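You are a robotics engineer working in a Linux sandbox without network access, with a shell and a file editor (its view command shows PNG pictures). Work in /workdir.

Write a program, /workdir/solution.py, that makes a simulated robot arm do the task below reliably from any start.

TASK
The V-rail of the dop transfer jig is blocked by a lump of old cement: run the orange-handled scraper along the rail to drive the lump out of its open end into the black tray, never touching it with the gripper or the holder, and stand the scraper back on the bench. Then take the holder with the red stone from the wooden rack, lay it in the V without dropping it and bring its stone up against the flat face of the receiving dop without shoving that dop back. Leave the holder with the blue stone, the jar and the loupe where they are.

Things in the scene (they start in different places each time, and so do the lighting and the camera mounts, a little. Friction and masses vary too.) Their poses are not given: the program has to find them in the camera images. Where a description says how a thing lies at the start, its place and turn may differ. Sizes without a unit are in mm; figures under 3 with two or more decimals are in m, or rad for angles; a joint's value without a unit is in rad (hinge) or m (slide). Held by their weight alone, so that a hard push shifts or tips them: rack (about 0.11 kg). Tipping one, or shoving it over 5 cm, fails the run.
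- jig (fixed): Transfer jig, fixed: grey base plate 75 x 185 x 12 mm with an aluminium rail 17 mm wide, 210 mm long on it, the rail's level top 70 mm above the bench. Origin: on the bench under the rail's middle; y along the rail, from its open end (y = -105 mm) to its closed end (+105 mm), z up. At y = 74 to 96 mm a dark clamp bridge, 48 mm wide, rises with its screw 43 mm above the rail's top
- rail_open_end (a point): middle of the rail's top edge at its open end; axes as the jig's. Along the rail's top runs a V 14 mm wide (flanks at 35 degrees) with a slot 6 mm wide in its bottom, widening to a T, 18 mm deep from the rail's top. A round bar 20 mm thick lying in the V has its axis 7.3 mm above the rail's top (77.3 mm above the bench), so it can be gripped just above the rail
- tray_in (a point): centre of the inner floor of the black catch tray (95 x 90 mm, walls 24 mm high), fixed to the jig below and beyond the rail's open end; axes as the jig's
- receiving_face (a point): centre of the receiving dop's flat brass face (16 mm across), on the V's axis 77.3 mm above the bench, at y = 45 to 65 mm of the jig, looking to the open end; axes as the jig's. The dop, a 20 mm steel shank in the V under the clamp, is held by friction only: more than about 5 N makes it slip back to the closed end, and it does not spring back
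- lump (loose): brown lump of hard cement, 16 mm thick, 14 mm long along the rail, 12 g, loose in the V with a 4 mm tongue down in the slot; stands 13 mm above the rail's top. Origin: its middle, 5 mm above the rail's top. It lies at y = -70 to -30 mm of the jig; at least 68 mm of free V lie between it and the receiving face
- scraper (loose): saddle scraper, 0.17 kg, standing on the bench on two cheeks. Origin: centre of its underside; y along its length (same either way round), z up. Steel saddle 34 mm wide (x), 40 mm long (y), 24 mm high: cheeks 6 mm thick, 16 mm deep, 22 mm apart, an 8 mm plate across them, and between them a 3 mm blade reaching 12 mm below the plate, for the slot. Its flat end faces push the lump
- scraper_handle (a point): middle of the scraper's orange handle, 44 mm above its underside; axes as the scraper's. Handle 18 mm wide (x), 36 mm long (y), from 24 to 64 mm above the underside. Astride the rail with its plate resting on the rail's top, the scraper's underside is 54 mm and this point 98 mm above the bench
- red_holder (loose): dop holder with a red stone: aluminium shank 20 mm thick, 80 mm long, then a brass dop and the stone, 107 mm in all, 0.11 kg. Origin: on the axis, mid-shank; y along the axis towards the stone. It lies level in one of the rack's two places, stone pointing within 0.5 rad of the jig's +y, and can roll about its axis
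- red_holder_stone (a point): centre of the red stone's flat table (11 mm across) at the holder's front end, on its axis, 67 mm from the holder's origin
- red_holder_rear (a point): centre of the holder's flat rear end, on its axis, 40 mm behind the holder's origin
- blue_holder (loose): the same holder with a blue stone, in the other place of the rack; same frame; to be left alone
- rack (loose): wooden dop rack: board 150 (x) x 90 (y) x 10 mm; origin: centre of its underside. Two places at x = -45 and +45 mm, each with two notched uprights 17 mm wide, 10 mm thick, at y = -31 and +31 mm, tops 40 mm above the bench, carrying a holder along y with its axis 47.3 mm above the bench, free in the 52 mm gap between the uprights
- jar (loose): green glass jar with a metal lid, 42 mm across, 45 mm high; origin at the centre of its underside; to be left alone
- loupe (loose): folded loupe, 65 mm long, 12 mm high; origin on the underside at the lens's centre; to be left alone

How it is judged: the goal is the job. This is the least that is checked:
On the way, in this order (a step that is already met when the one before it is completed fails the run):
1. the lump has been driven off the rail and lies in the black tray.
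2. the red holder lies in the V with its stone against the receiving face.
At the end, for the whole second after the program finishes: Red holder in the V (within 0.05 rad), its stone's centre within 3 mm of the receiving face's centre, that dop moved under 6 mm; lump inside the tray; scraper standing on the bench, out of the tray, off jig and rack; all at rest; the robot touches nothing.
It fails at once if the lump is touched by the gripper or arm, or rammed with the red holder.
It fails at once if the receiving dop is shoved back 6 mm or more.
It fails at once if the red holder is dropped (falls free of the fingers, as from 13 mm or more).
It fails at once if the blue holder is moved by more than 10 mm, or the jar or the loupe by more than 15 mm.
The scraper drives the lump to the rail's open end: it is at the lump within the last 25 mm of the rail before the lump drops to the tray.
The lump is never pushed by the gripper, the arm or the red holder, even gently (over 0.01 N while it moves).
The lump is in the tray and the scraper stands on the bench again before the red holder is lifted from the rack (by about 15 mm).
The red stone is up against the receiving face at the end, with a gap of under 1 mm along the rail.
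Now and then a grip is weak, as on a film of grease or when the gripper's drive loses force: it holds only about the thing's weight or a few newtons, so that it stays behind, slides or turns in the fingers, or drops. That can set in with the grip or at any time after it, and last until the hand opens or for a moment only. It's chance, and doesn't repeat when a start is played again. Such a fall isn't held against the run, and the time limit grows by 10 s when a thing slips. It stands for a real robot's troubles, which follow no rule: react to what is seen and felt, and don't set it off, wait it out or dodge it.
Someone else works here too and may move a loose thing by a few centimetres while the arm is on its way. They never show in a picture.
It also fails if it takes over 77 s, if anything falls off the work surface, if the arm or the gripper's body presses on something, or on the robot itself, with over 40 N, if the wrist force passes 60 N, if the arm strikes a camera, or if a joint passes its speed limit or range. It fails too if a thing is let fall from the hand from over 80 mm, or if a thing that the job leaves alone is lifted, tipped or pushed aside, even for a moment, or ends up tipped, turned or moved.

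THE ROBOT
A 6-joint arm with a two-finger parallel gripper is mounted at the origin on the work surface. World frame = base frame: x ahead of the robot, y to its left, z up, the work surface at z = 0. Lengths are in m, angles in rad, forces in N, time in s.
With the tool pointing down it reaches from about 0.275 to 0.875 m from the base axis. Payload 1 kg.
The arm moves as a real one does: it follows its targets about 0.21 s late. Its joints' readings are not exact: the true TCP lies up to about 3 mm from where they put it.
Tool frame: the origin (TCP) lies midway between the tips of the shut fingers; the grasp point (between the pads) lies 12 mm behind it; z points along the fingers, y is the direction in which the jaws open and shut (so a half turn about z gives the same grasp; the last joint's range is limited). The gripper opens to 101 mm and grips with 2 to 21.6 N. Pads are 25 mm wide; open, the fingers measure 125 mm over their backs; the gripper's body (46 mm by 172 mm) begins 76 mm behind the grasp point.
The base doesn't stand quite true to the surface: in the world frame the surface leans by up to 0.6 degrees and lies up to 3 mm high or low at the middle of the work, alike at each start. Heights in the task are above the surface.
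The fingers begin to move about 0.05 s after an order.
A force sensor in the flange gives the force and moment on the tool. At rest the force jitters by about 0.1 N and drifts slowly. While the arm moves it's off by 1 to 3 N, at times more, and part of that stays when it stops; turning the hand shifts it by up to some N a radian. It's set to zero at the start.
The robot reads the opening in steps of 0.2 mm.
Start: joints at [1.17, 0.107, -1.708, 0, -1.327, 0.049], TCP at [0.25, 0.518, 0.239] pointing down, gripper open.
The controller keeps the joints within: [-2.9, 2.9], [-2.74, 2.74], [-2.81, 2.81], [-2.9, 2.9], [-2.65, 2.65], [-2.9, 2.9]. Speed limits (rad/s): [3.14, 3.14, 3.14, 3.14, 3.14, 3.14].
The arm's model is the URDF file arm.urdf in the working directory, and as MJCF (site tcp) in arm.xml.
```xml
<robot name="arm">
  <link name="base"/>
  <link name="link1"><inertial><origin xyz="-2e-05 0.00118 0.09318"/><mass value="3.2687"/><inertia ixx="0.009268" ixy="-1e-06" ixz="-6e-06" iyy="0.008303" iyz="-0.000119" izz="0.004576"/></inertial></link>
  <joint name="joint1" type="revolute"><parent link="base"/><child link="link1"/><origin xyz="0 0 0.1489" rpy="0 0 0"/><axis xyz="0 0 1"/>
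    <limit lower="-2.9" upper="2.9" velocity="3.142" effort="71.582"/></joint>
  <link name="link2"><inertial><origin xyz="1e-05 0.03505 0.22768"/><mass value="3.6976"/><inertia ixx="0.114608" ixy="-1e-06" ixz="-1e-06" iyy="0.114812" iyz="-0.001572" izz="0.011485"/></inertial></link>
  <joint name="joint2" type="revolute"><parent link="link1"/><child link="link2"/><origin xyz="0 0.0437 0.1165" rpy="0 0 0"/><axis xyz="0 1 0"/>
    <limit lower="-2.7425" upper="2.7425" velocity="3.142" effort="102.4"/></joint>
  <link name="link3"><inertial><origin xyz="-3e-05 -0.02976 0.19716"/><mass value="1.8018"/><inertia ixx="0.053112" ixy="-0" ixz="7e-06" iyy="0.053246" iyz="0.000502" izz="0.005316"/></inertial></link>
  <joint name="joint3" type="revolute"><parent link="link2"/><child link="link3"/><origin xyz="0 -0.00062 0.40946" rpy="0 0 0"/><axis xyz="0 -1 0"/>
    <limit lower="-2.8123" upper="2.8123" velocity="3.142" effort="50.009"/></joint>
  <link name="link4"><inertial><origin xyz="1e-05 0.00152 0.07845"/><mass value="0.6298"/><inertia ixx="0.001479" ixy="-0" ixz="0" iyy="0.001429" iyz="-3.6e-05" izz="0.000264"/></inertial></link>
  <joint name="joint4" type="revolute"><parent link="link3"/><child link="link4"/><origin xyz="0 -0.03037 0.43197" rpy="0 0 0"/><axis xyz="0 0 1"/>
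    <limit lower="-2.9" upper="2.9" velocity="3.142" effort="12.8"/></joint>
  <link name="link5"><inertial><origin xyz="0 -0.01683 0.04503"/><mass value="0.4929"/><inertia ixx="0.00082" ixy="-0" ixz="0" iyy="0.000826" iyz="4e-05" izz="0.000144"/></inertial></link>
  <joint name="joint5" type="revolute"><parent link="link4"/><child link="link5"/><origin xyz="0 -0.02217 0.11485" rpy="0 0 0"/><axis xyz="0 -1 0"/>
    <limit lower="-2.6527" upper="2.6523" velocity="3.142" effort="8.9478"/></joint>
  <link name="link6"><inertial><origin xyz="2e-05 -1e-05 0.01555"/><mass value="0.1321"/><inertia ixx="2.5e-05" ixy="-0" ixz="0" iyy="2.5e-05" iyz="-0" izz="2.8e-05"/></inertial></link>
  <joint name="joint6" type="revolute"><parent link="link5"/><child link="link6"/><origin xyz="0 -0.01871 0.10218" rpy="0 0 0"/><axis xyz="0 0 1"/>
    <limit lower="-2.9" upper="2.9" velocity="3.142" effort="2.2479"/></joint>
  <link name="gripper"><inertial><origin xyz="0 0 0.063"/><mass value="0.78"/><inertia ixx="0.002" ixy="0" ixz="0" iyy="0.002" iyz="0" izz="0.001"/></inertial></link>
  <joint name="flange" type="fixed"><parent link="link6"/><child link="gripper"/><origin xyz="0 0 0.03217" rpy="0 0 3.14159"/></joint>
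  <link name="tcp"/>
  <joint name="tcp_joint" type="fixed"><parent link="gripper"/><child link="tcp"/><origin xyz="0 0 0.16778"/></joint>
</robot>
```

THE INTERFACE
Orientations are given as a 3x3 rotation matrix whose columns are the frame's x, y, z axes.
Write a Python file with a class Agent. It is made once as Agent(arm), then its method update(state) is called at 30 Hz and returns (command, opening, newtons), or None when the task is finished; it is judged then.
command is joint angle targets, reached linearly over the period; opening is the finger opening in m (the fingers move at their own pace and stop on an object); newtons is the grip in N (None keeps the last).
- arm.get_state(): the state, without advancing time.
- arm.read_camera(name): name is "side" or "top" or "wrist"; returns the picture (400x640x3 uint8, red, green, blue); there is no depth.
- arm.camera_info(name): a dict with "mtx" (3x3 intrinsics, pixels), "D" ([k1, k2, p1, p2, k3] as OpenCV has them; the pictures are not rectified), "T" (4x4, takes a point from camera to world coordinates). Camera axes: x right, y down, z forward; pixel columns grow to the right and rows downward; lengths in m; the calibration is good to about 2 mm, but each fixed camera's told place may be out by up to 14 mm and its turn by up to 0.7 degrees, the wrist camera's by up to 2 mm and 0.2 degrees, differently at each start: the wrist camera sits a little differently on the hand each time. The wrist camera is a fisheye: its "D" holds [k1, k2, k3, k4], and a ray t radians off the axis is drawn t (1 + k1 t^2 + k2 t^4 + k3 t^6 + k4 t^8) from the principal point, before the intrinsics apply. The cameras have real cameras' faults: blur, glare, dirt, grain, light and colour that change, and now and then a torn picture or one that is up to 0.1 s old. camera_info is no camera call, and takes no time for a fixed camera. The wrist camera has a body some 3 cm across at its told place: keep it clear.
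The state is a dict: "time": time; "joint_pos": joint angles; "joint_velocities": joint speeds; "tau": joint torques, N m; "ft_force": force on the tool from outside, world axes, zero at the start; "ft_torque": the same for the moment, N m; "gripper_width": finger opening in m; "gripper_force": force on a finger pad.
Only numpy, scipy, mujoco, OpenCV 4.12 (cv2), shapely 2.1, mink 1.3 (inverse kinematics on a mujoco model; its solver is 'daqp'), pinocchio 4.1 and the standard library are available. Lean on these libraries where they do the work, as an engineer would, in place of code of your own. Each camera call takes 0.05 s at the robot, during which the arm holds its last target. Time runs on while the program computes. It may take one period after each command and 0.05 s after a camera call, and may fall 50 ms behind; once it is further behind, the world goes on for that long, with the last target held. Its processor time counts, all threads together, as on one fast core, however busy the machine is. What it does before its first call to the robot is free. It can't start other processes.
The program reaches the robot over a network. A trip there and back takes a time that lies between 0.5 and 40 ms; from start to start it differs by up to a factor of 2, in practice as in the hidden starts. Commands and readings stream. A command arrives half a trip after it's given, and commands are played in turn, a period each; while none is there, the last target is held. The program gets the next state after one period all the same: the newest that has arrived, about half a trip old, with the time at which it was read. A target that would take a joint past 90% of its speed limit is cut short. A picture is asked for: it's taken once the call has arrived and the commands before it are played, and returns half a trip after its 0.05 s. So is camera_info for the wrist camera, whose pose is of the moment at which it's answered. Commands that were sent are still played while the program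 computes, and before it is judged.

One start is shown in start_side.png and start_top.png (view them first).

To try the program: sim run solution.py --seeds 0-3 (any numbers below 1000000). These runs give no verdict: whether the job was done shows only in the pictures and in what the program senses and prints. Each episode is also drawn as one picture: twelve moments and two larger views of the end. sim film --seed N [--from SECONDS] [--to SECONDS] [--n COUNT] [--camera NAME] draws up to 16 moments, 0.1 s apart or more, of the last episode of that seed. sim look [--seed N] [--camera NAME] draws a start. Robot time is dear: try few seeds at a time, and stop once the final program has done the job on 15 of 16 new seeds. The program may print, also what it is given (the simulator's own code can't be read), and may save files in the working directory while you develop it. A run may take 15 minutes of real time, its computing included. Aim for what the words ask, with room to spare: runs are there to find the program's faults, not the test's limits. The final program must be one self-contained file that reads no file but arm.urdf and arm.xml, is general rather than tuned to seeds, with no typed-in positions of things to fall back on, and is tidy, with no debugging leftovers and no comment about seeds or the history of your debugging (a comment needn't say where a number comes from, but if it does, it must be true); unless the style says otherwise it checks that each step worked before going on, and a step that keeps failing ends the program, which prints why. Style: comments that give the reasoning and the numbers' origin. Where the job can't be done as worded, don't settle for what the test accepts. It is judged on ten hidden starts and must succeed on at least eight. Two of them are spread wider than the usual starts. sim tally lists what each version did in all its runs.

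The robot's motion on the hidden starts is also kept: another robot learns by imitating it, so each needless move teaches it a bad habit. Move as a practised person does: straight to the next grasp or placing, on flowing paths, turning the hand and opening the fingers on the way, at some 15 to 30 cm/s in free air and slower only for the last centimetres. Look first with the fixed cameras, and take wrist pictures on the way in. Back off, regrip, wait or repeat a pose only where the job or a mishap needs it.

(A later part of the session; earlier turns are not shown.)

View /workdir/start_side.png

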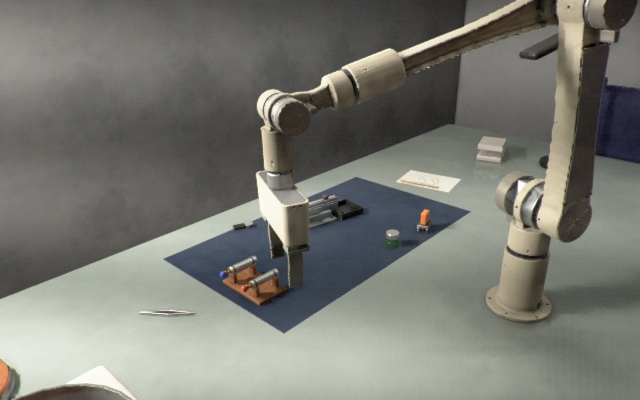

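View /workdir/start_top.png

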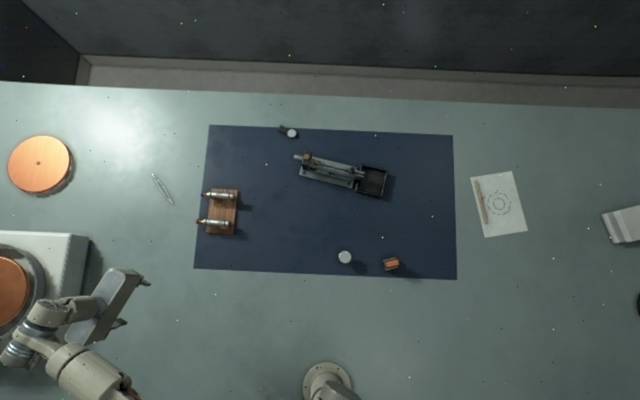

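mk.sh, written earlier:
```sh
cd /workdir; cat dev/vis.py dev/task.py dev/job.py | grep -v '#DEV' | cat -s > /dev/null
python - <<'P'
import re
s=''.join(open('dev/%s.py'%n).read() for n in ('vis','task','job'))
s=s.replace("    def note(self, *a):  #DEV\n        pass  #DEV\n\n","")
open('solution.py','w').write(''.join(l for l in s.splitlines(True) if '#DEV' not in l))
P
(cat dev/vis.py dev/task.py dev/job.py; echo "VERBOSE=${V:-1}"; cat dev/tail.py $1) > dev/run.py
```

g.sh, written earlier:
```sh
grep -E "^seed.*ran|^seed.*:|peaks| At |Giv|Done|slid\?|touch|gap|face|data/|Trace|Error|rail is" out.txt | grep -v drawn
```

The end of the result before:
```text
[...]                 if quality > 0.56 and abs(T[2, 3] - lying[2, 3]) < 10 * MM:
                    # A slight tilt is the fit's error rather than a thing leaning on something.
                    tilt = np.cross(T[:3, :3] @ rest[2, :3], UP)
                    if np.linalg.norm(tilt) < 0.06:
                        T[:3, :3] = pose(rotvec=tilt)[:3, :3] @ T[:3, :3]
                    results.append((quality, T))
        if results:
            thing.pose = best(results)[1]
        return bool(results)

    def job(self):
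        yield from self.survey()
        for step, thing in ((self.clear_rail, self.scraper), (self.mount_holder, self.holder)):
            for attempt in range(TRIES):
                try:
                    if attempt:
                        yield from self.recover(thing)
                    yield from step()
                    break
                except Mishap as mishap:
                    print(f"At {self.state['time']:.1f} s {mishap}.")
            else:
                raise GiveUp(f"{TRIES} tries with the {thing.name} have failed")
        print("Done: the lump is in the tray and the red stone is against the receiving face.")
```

```bash
cd /workdir && grep -n -B2 -A3 "gap = -offset(head" dev/job.py; grep -n -A3 "Done:" dev/job.py; cat dev/g.sh; sim tally | tail -20
```

```text
614-        _, nose = fit(view, HOLDER_NOSE, dop @ shift(0, y, z if z > 3 * MM else 0), spread, 3.0)
615-        # Measured so, a stone that touches the face reads 0.4 mm on average.
616:        gap = -offset(head, nose)[1] - STONE_AHEAD - 0.4 * MM
617-        self.note('gap', quality, gap * 1e3, offset(dop, T @ shift(y=STONE_AHEAD)) * 1e3)  #DEV
618-        return gap
619-
700:        print("Done: the lump is in the tray and the red stone is against the receiving face.")
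grep -E "^seed.*ran|^seed.*:|peaks| At |Giv|Done|slid\?|touch|gap|face|data/|Trace|Error|rail is" out.txt | grep -v drawn
versions 1-1: 1 runs
version 2, dev/p1.py: 1 runs, on seeds 1; peak wrist force 5 N, highest fall 0 mm, largest shift of a thing to be left alone 0 mm
version 3, dev/p2.py: 16 runs, on seeds 2-17; peak wrist force 0 N, highest fall 0 mm, largest shift of a thing to be left alone 0 mm
version 4, dev/run.py: 1 runs, on seeds 1; peak wrist force 5 N, highest fall 30 mm, largest shift of a thing to be left alone 3 mm
version 5, dev/run.py: 2 runs, on seeds 1-2; peak wrist force 10 N, highest fall 46 mm, largest shift of a thing to be left alone 0 mm
version 6, dev/run.py: 2 runs, on seeds 1-2; peak wrist force 34 N, highest fall 49 mm, largest shift of a thing to be left alone 0 mm
version 7, dev/run.py: 4 runs, on seeds 3-6; peak wrist force 8 N, highest fall 46 mm, largest shift of a thing to be left alone 0 mm
version 8, dev/run.py: 4 runs, on seeds 3-6; peak wrist force 37 N, highest fall 621 mm, largest shift of a thing to be left alone 23 mm
version 9, dev/run.py: 8 runs, on seeds 7-14; peak wrist force 7 N, highest fall 49 mm, largest shift of a thing to be left alone 0 mm
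version 10, dev/run.py: 4 runs, on seeds 3-6; peak wrist force 8 N, highest fall 108 mm, largest shift of a thing to be left alone 11 mm
version 11, dev/run.py: 4 runs, on seeds 1-2,5-6; peak wrist force 15 N, highest fall 696 mm, largest shift of a thing to be left alone 48 mm
version 12, dev/run.py: 8 runs, on seeds 100-107; peak wrist force 8 N, highest fall 45 mm, largest shift of a thing to be left alone 0 mm
version 13, dev/run.py: 4 runs, on seeds 108-111; peak wrist force 8 N, highest fall 48 mm, largest shift of a thing to be left alone 0 mm
The program as it stands hasn't run.
```

```bash
cd /workdir && python - <<'E'
p='dev/job.py'; s=open(p).read()
s=s.replace("""        gap = -offset(head, nose)[1] - STONE_AHEAD - 0.4 * MM
        self.note('gap', quality, gap * 1e3, offset(dop, T @ shift(y=STONE_AHEAD)) * 1e3)  #DEV
        return gap
""","""        self.note('gap', quality, (-offset(head, nose)[1] - STONE_AHEAD) * 1e3 - 0.4)  #DEV
        return -offset(head, nose)[1] - STONE_AHEAD - 0.4 * MM
""")
s=s.replace('print("Done: the lump is in the tray and the red stone is against the receiving face.")','print("Done: the rail is clear and the red stone is against the receiving face.")')
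open(p,'w').write(s)
E
sh dev/mk.sh; awk 'length>120' solution.py; python -m pyflakes solution.py 2>&1 | head; md5sum solution.py; sim run solution.py --seeds 200-207
```

```text
911e11c358047e10e67d2ca1cee509c0  solution.py
seed 200: ran (27.05 s)
  peaks (forces smoothed over 0.04 s; joint_speed as a share of its limit): {'wrist_N': 6.4, 'joint_speed': 0.24}
  printed:
    Done: the rail is clear and the red stone is against the receiving face.
seed 201: ran (27.99 s)
  peaks (forces smoothed over 0.04 s; joint_speed as a share of its limit): {'wrist_N': 7.6, 'joint_speed': 0.28}
  printed:
    Done: the rail is clear and the red stone is against the receiving face.
seed 202: ran (28.06 s)
  peaks (forces smoothed over 0.04 s; joint_speed as a share of its limit): {'wrist_N': 3.62, 'joint_speed': 0.3}
  printed:
    Done: the rail is clear and the red stone is against the receiving face.
seed 203: ran (26.43 s)
  peaks (forces smoothed over 0.04 s; joint_speed as a share of its limit): {'wrist_N': 6.45, 'joint_speed': 0.39}; upsets: ['scraper was moved 23 mm at 3.3 s']
  printed:
    Done: the rail is clear and the red stone is against the receiving face.
seed 204: ran (27.25 s)
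  peaks (forces smoothed over 0.04 s; joint_speed as a share of its limit): {'wrist_N': 8.08, 'joint_speed': 0.22}
  printed:
    Done: the rail is clear and the red stone is against the receiving face.
seed 205: ran (26.6 s)
  peaks (forces smoothed over 0.04 s; joint_speed as a share of its limit): {'wrist_N': 5.16, 'joint_speed': 0.26}; upsets: ['scraper was moved 21 mm at 2.8 s']
  printed:
    Done: the rail is clear and the red stone is against the receiving face.
seed 206: ran (28.28 s)
  peaks (forces smoothed over 0.04 s; joint_speed as a share of its limit): {'wrist_N': 6.27, 'joint_speed': 0.42}; upsets: ['scraper was moved 22 mm at 3.3 s']
  printed:
    Done: the rail is clear and the red stone is against the receiving face.
seed 207: ran (25.52 s)
  peaks (forces smoothed over 0.04 s; joint_speed as a share of its limit): {'wrist_N': 6.72, 'joint_speed': 0.46}; upsets: ['scraper was moved 16 mm at 2.4 s']
  printed:
    Done: the rail is clear and the red stone is against the receiving face.
seed 200 drawn, picture: /workdir/pics/film_67_200.png
seed 201 drawn, picture: /workdir/pics/film_67_201.png
seed 202 drawn, picture: /workdir/pics/film_67_202.png
seed 203 drawn, picture: /workdir/pics/film_67_203.png
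seed 204 drawn, picture: /workdir/pics/film_67_204.png
seed 205 drawn, picture: /workdir/pics/film_67_205.png
seed 206 drawn, picture: /workdir/pics/film_67_206.png
seed 207 drawn, picture: /workdir/pics/film_67_207.png
8 run
```

```bash
cd /workdir && sim run solution.py --seeds 208-215
```

View /workdir/pics/film_67_200.png

```text
seed 208: ran (25.73 s)
  peaks (forces smoothed over 0.04 s; joint_speed as a share of its limit): {'wrist_N': 6.0, 'joint_speed': 0.26}
  printed:
    Done: the rail is clear and the red stone is against the receiving face.
seed 209: ran (27.03 s)
  peaks (forces smoothed over 0.04 s; joint_speed as a share of its limit): {'wrist_N': 7.51, 'joint_speed': 0.23}
  printed:
    Done: the rail is clear and the red stone is against the receiving face.
seed 210: ran (26.36 s)
  peaks (forces smoothed over 0.04 s; joint_speed as a share of its limit): {'wrist_N': 6.06, 'joint_speed': 0.51}; upsets: ['scraper was moved 23 mm at 2.9 s']
  printed:
    Done: the rail is clear and the red stone is against the receiving face.
seed 211: ran (26.63 s)
  peaks (forces smoothed over 0.04 s; joint_speed as a share of its limit): {'wrist_N': 6.52, 'joint_speed': 0.31}; upsets: ['scraper was moved 22 mm at 3.2 s']
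  printed:
    Done: the rail is clear and the red stone is against the receiving face.
seed 212: ran (31.39 s)
  peaks (forces smoothed over 0.04 s; joint_speed as a share of its limit): {'wrist_N': 6.01, 'joint_speed': 0.26}
  printed:
    At 6.4 s the scraper slid in the fingers.
    At 6.4 s the scraper slipped out of the fingers.
    Done: the rail is clear and the red stone is against the receiving face.
seed 213: ran (24.87 s)
  peaks (forces smoothed over 0.04 s; joint_speed as a share of its limit): {'wrist_N': 7.72, 'joint_speed': 0.25}
  printed:
    Done: the rail is clear and the red stone is against the receiving face.
seed 214: ran (33.63 s)
  peaks (forces smoothed over 0.04 s; joint_speed as a share of its limit): {'wrist_N': 6.1, 'joint_speed': 0.38}; upsets: ['scraper was moved 24 mm at 3.0 s']
  printed:
    At 25.7 s the stone isn't up against the face.
    Done: the rail is clear and the red stone is against the receiving face.
seed 215: ran (27.33 s)
  peaks (forces smoothed over 0.04 s; joint_speed as a share of its limit): {'wrist_N': 6.98, 'joint_speed': 0.25}; upsets: ['scraper was moved 25 mm at 2.9 s']
  printed:
    Done: the rail is clear and the red stone is against the receiving face.
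seed 208 drawn, picture: /workdir/pics/film_75_208.png
seed 209 drawn, picture: /workdir/pics/film_75_209.png
seed 210 drawn, picture: /workdir/pics/film_75_210.png
seed 211 drawn, picture: /workdir/pics/film_75_211.png
seed 212 drawn, picture: /workdir/pics/film_75_212.png
seed 213 drawn, picture: /workdir/pics/film_75_213.png
seed 214 drawn, picture: /workdir/pics/film_75_214.png
seed 215 drawn, picture: /workdir/pics/film_75_215.png
8 run
```

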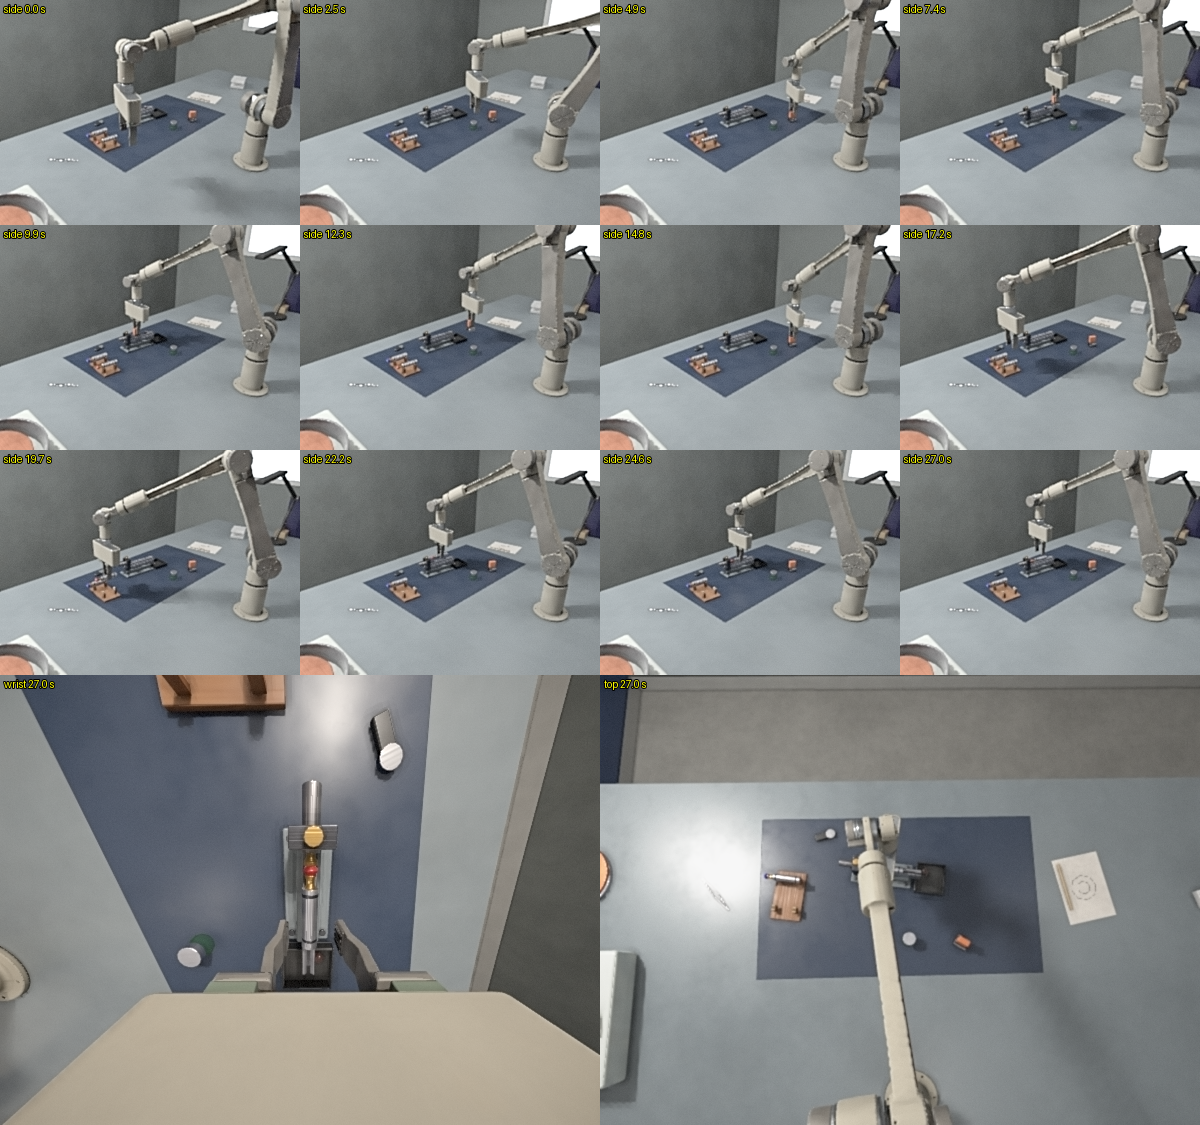

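```bash
cd /workdir && python - <<'E'
import cv2,glob,numpy as np
W=[];T=[]
for s in range(200,216):
    f=sorted(glob.glob(f'pics/film_*_{s}.png'))[-1]; im=cv2.imread(f)
    w=cv2.resize(im[800:1000,250:370],None,fx=2,fy=2,interpolation=cv2.INTER_CUBIC)
    cv2.putText(w,str(s),(2,16),0,.6,(0,255,255),2); W.append(w)
    t=im[780:1030,720:1100].copy(); t=np.clip((t/255.)**.75*255,0,255).astype(np.uint8); cv2.putText(t,str(s),(2,16),0,.6,(0,255,255),2); T.append(t)
cv2.imwrite('m.png',np.vstack([np.hstack(W[:8]),np.hstack(W[8:])]))
cv2.imwrite('m2.png',np.vstack([np.hstack(T[i:i+4]) for i in range(0,16,4)]))
E
sim film --seed 214 --from 21 --to 33.5 --n 16 --camera wrist; sim tally | tail -3
```

View /workdir/m.png

View /workdir/m2.png

```text
picture: /workdir/pics/part_2_214.png
version 12, dev/run.py: 8 runs, on seeds 100-107; peak wrist force 8 N, highest fall 45 mm, largest shift of a thing to be left alone 0 mm
version 13, dev/run.py: 4 runs, on seeds 108-111; peak wrist force 8 N, highest fall 48 mm, largest shift of a thing to be left alone 0 mm
version 14, solution.py as it stands: 16 runs, on seeds 200-215; peak wrist force 8 N, highest fall 49 mm, largest shift of a thing to be left alone 0 mm
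```

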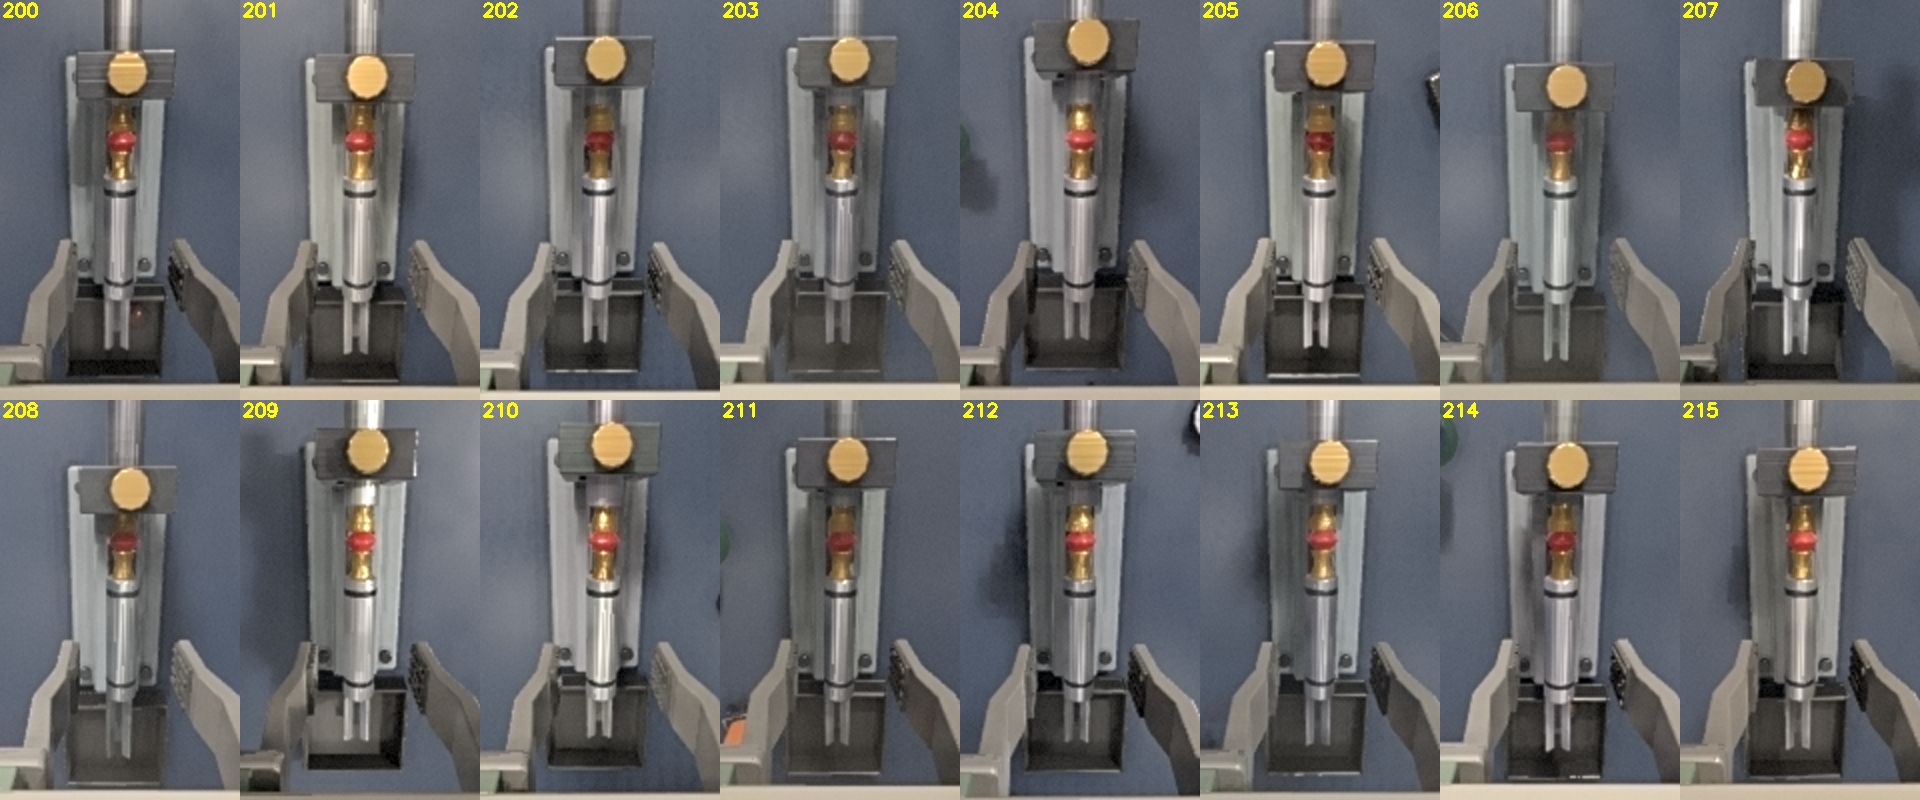

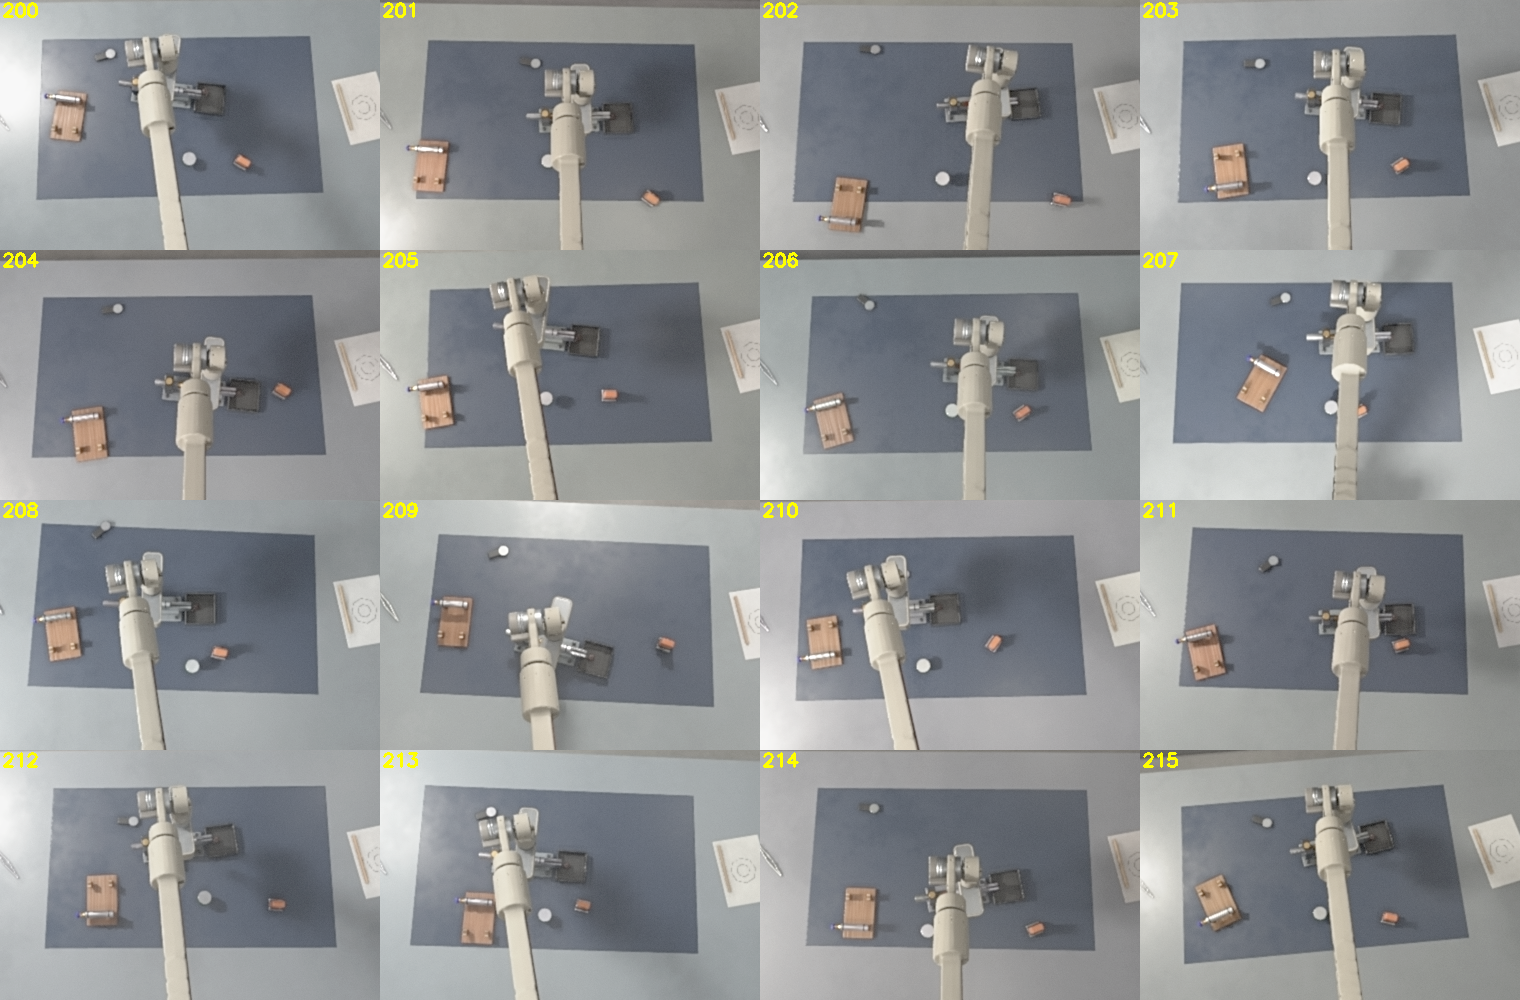

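View /workdir/pics/part_2_214.png

```bash
cd /workdir && sim film --seed 209 --from 11 --to 17 --n 12 --camera wrist
```

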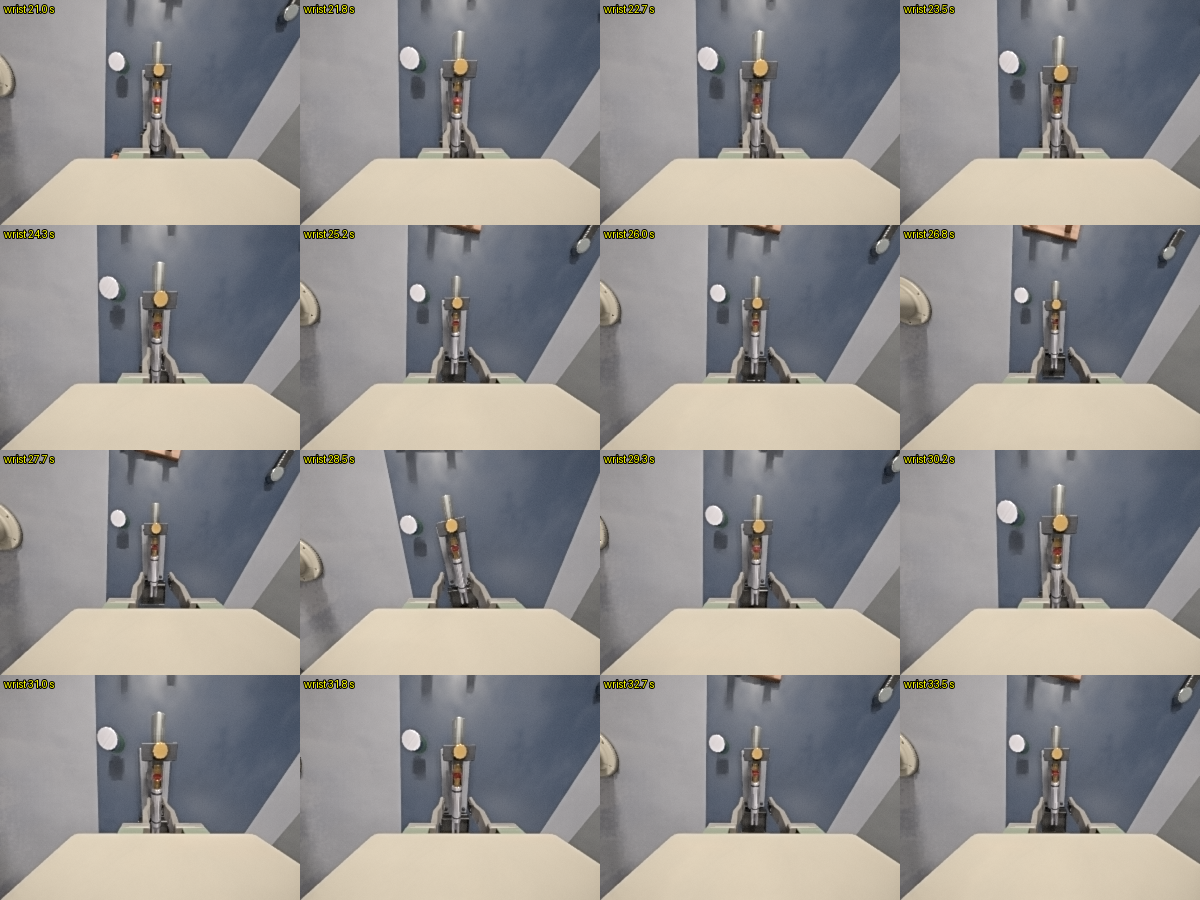

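```text
picture: /workdir/pics/part_3_209.png
```

View /workdir/pics/part_3_209.png

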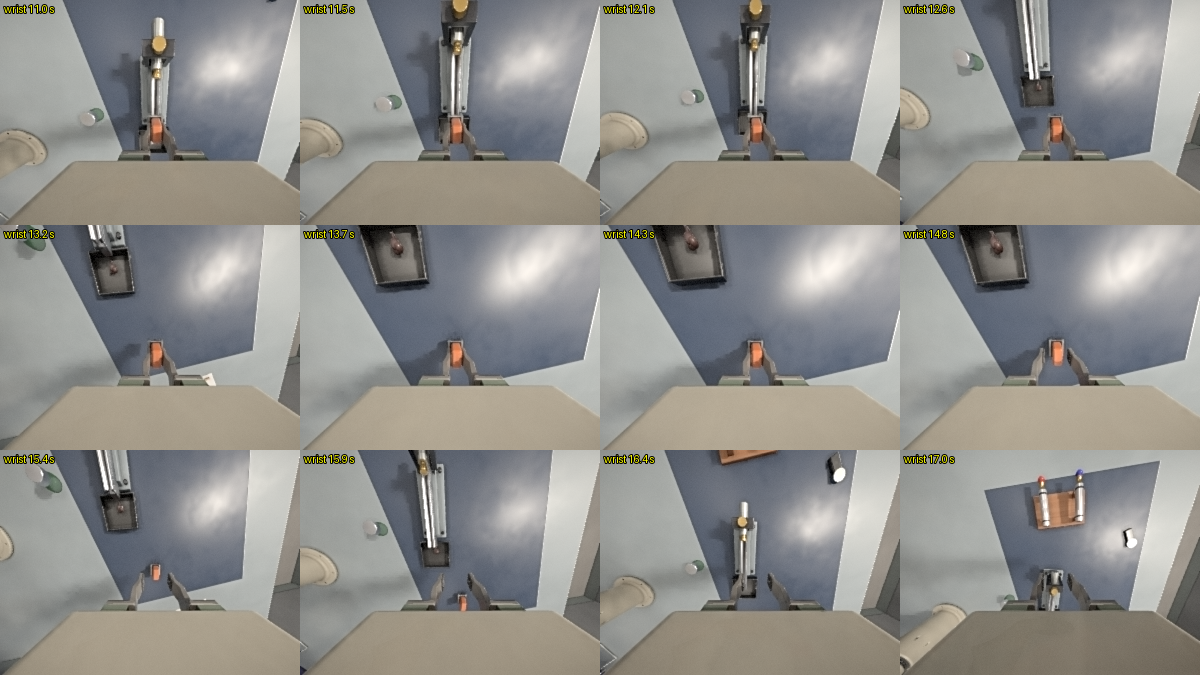

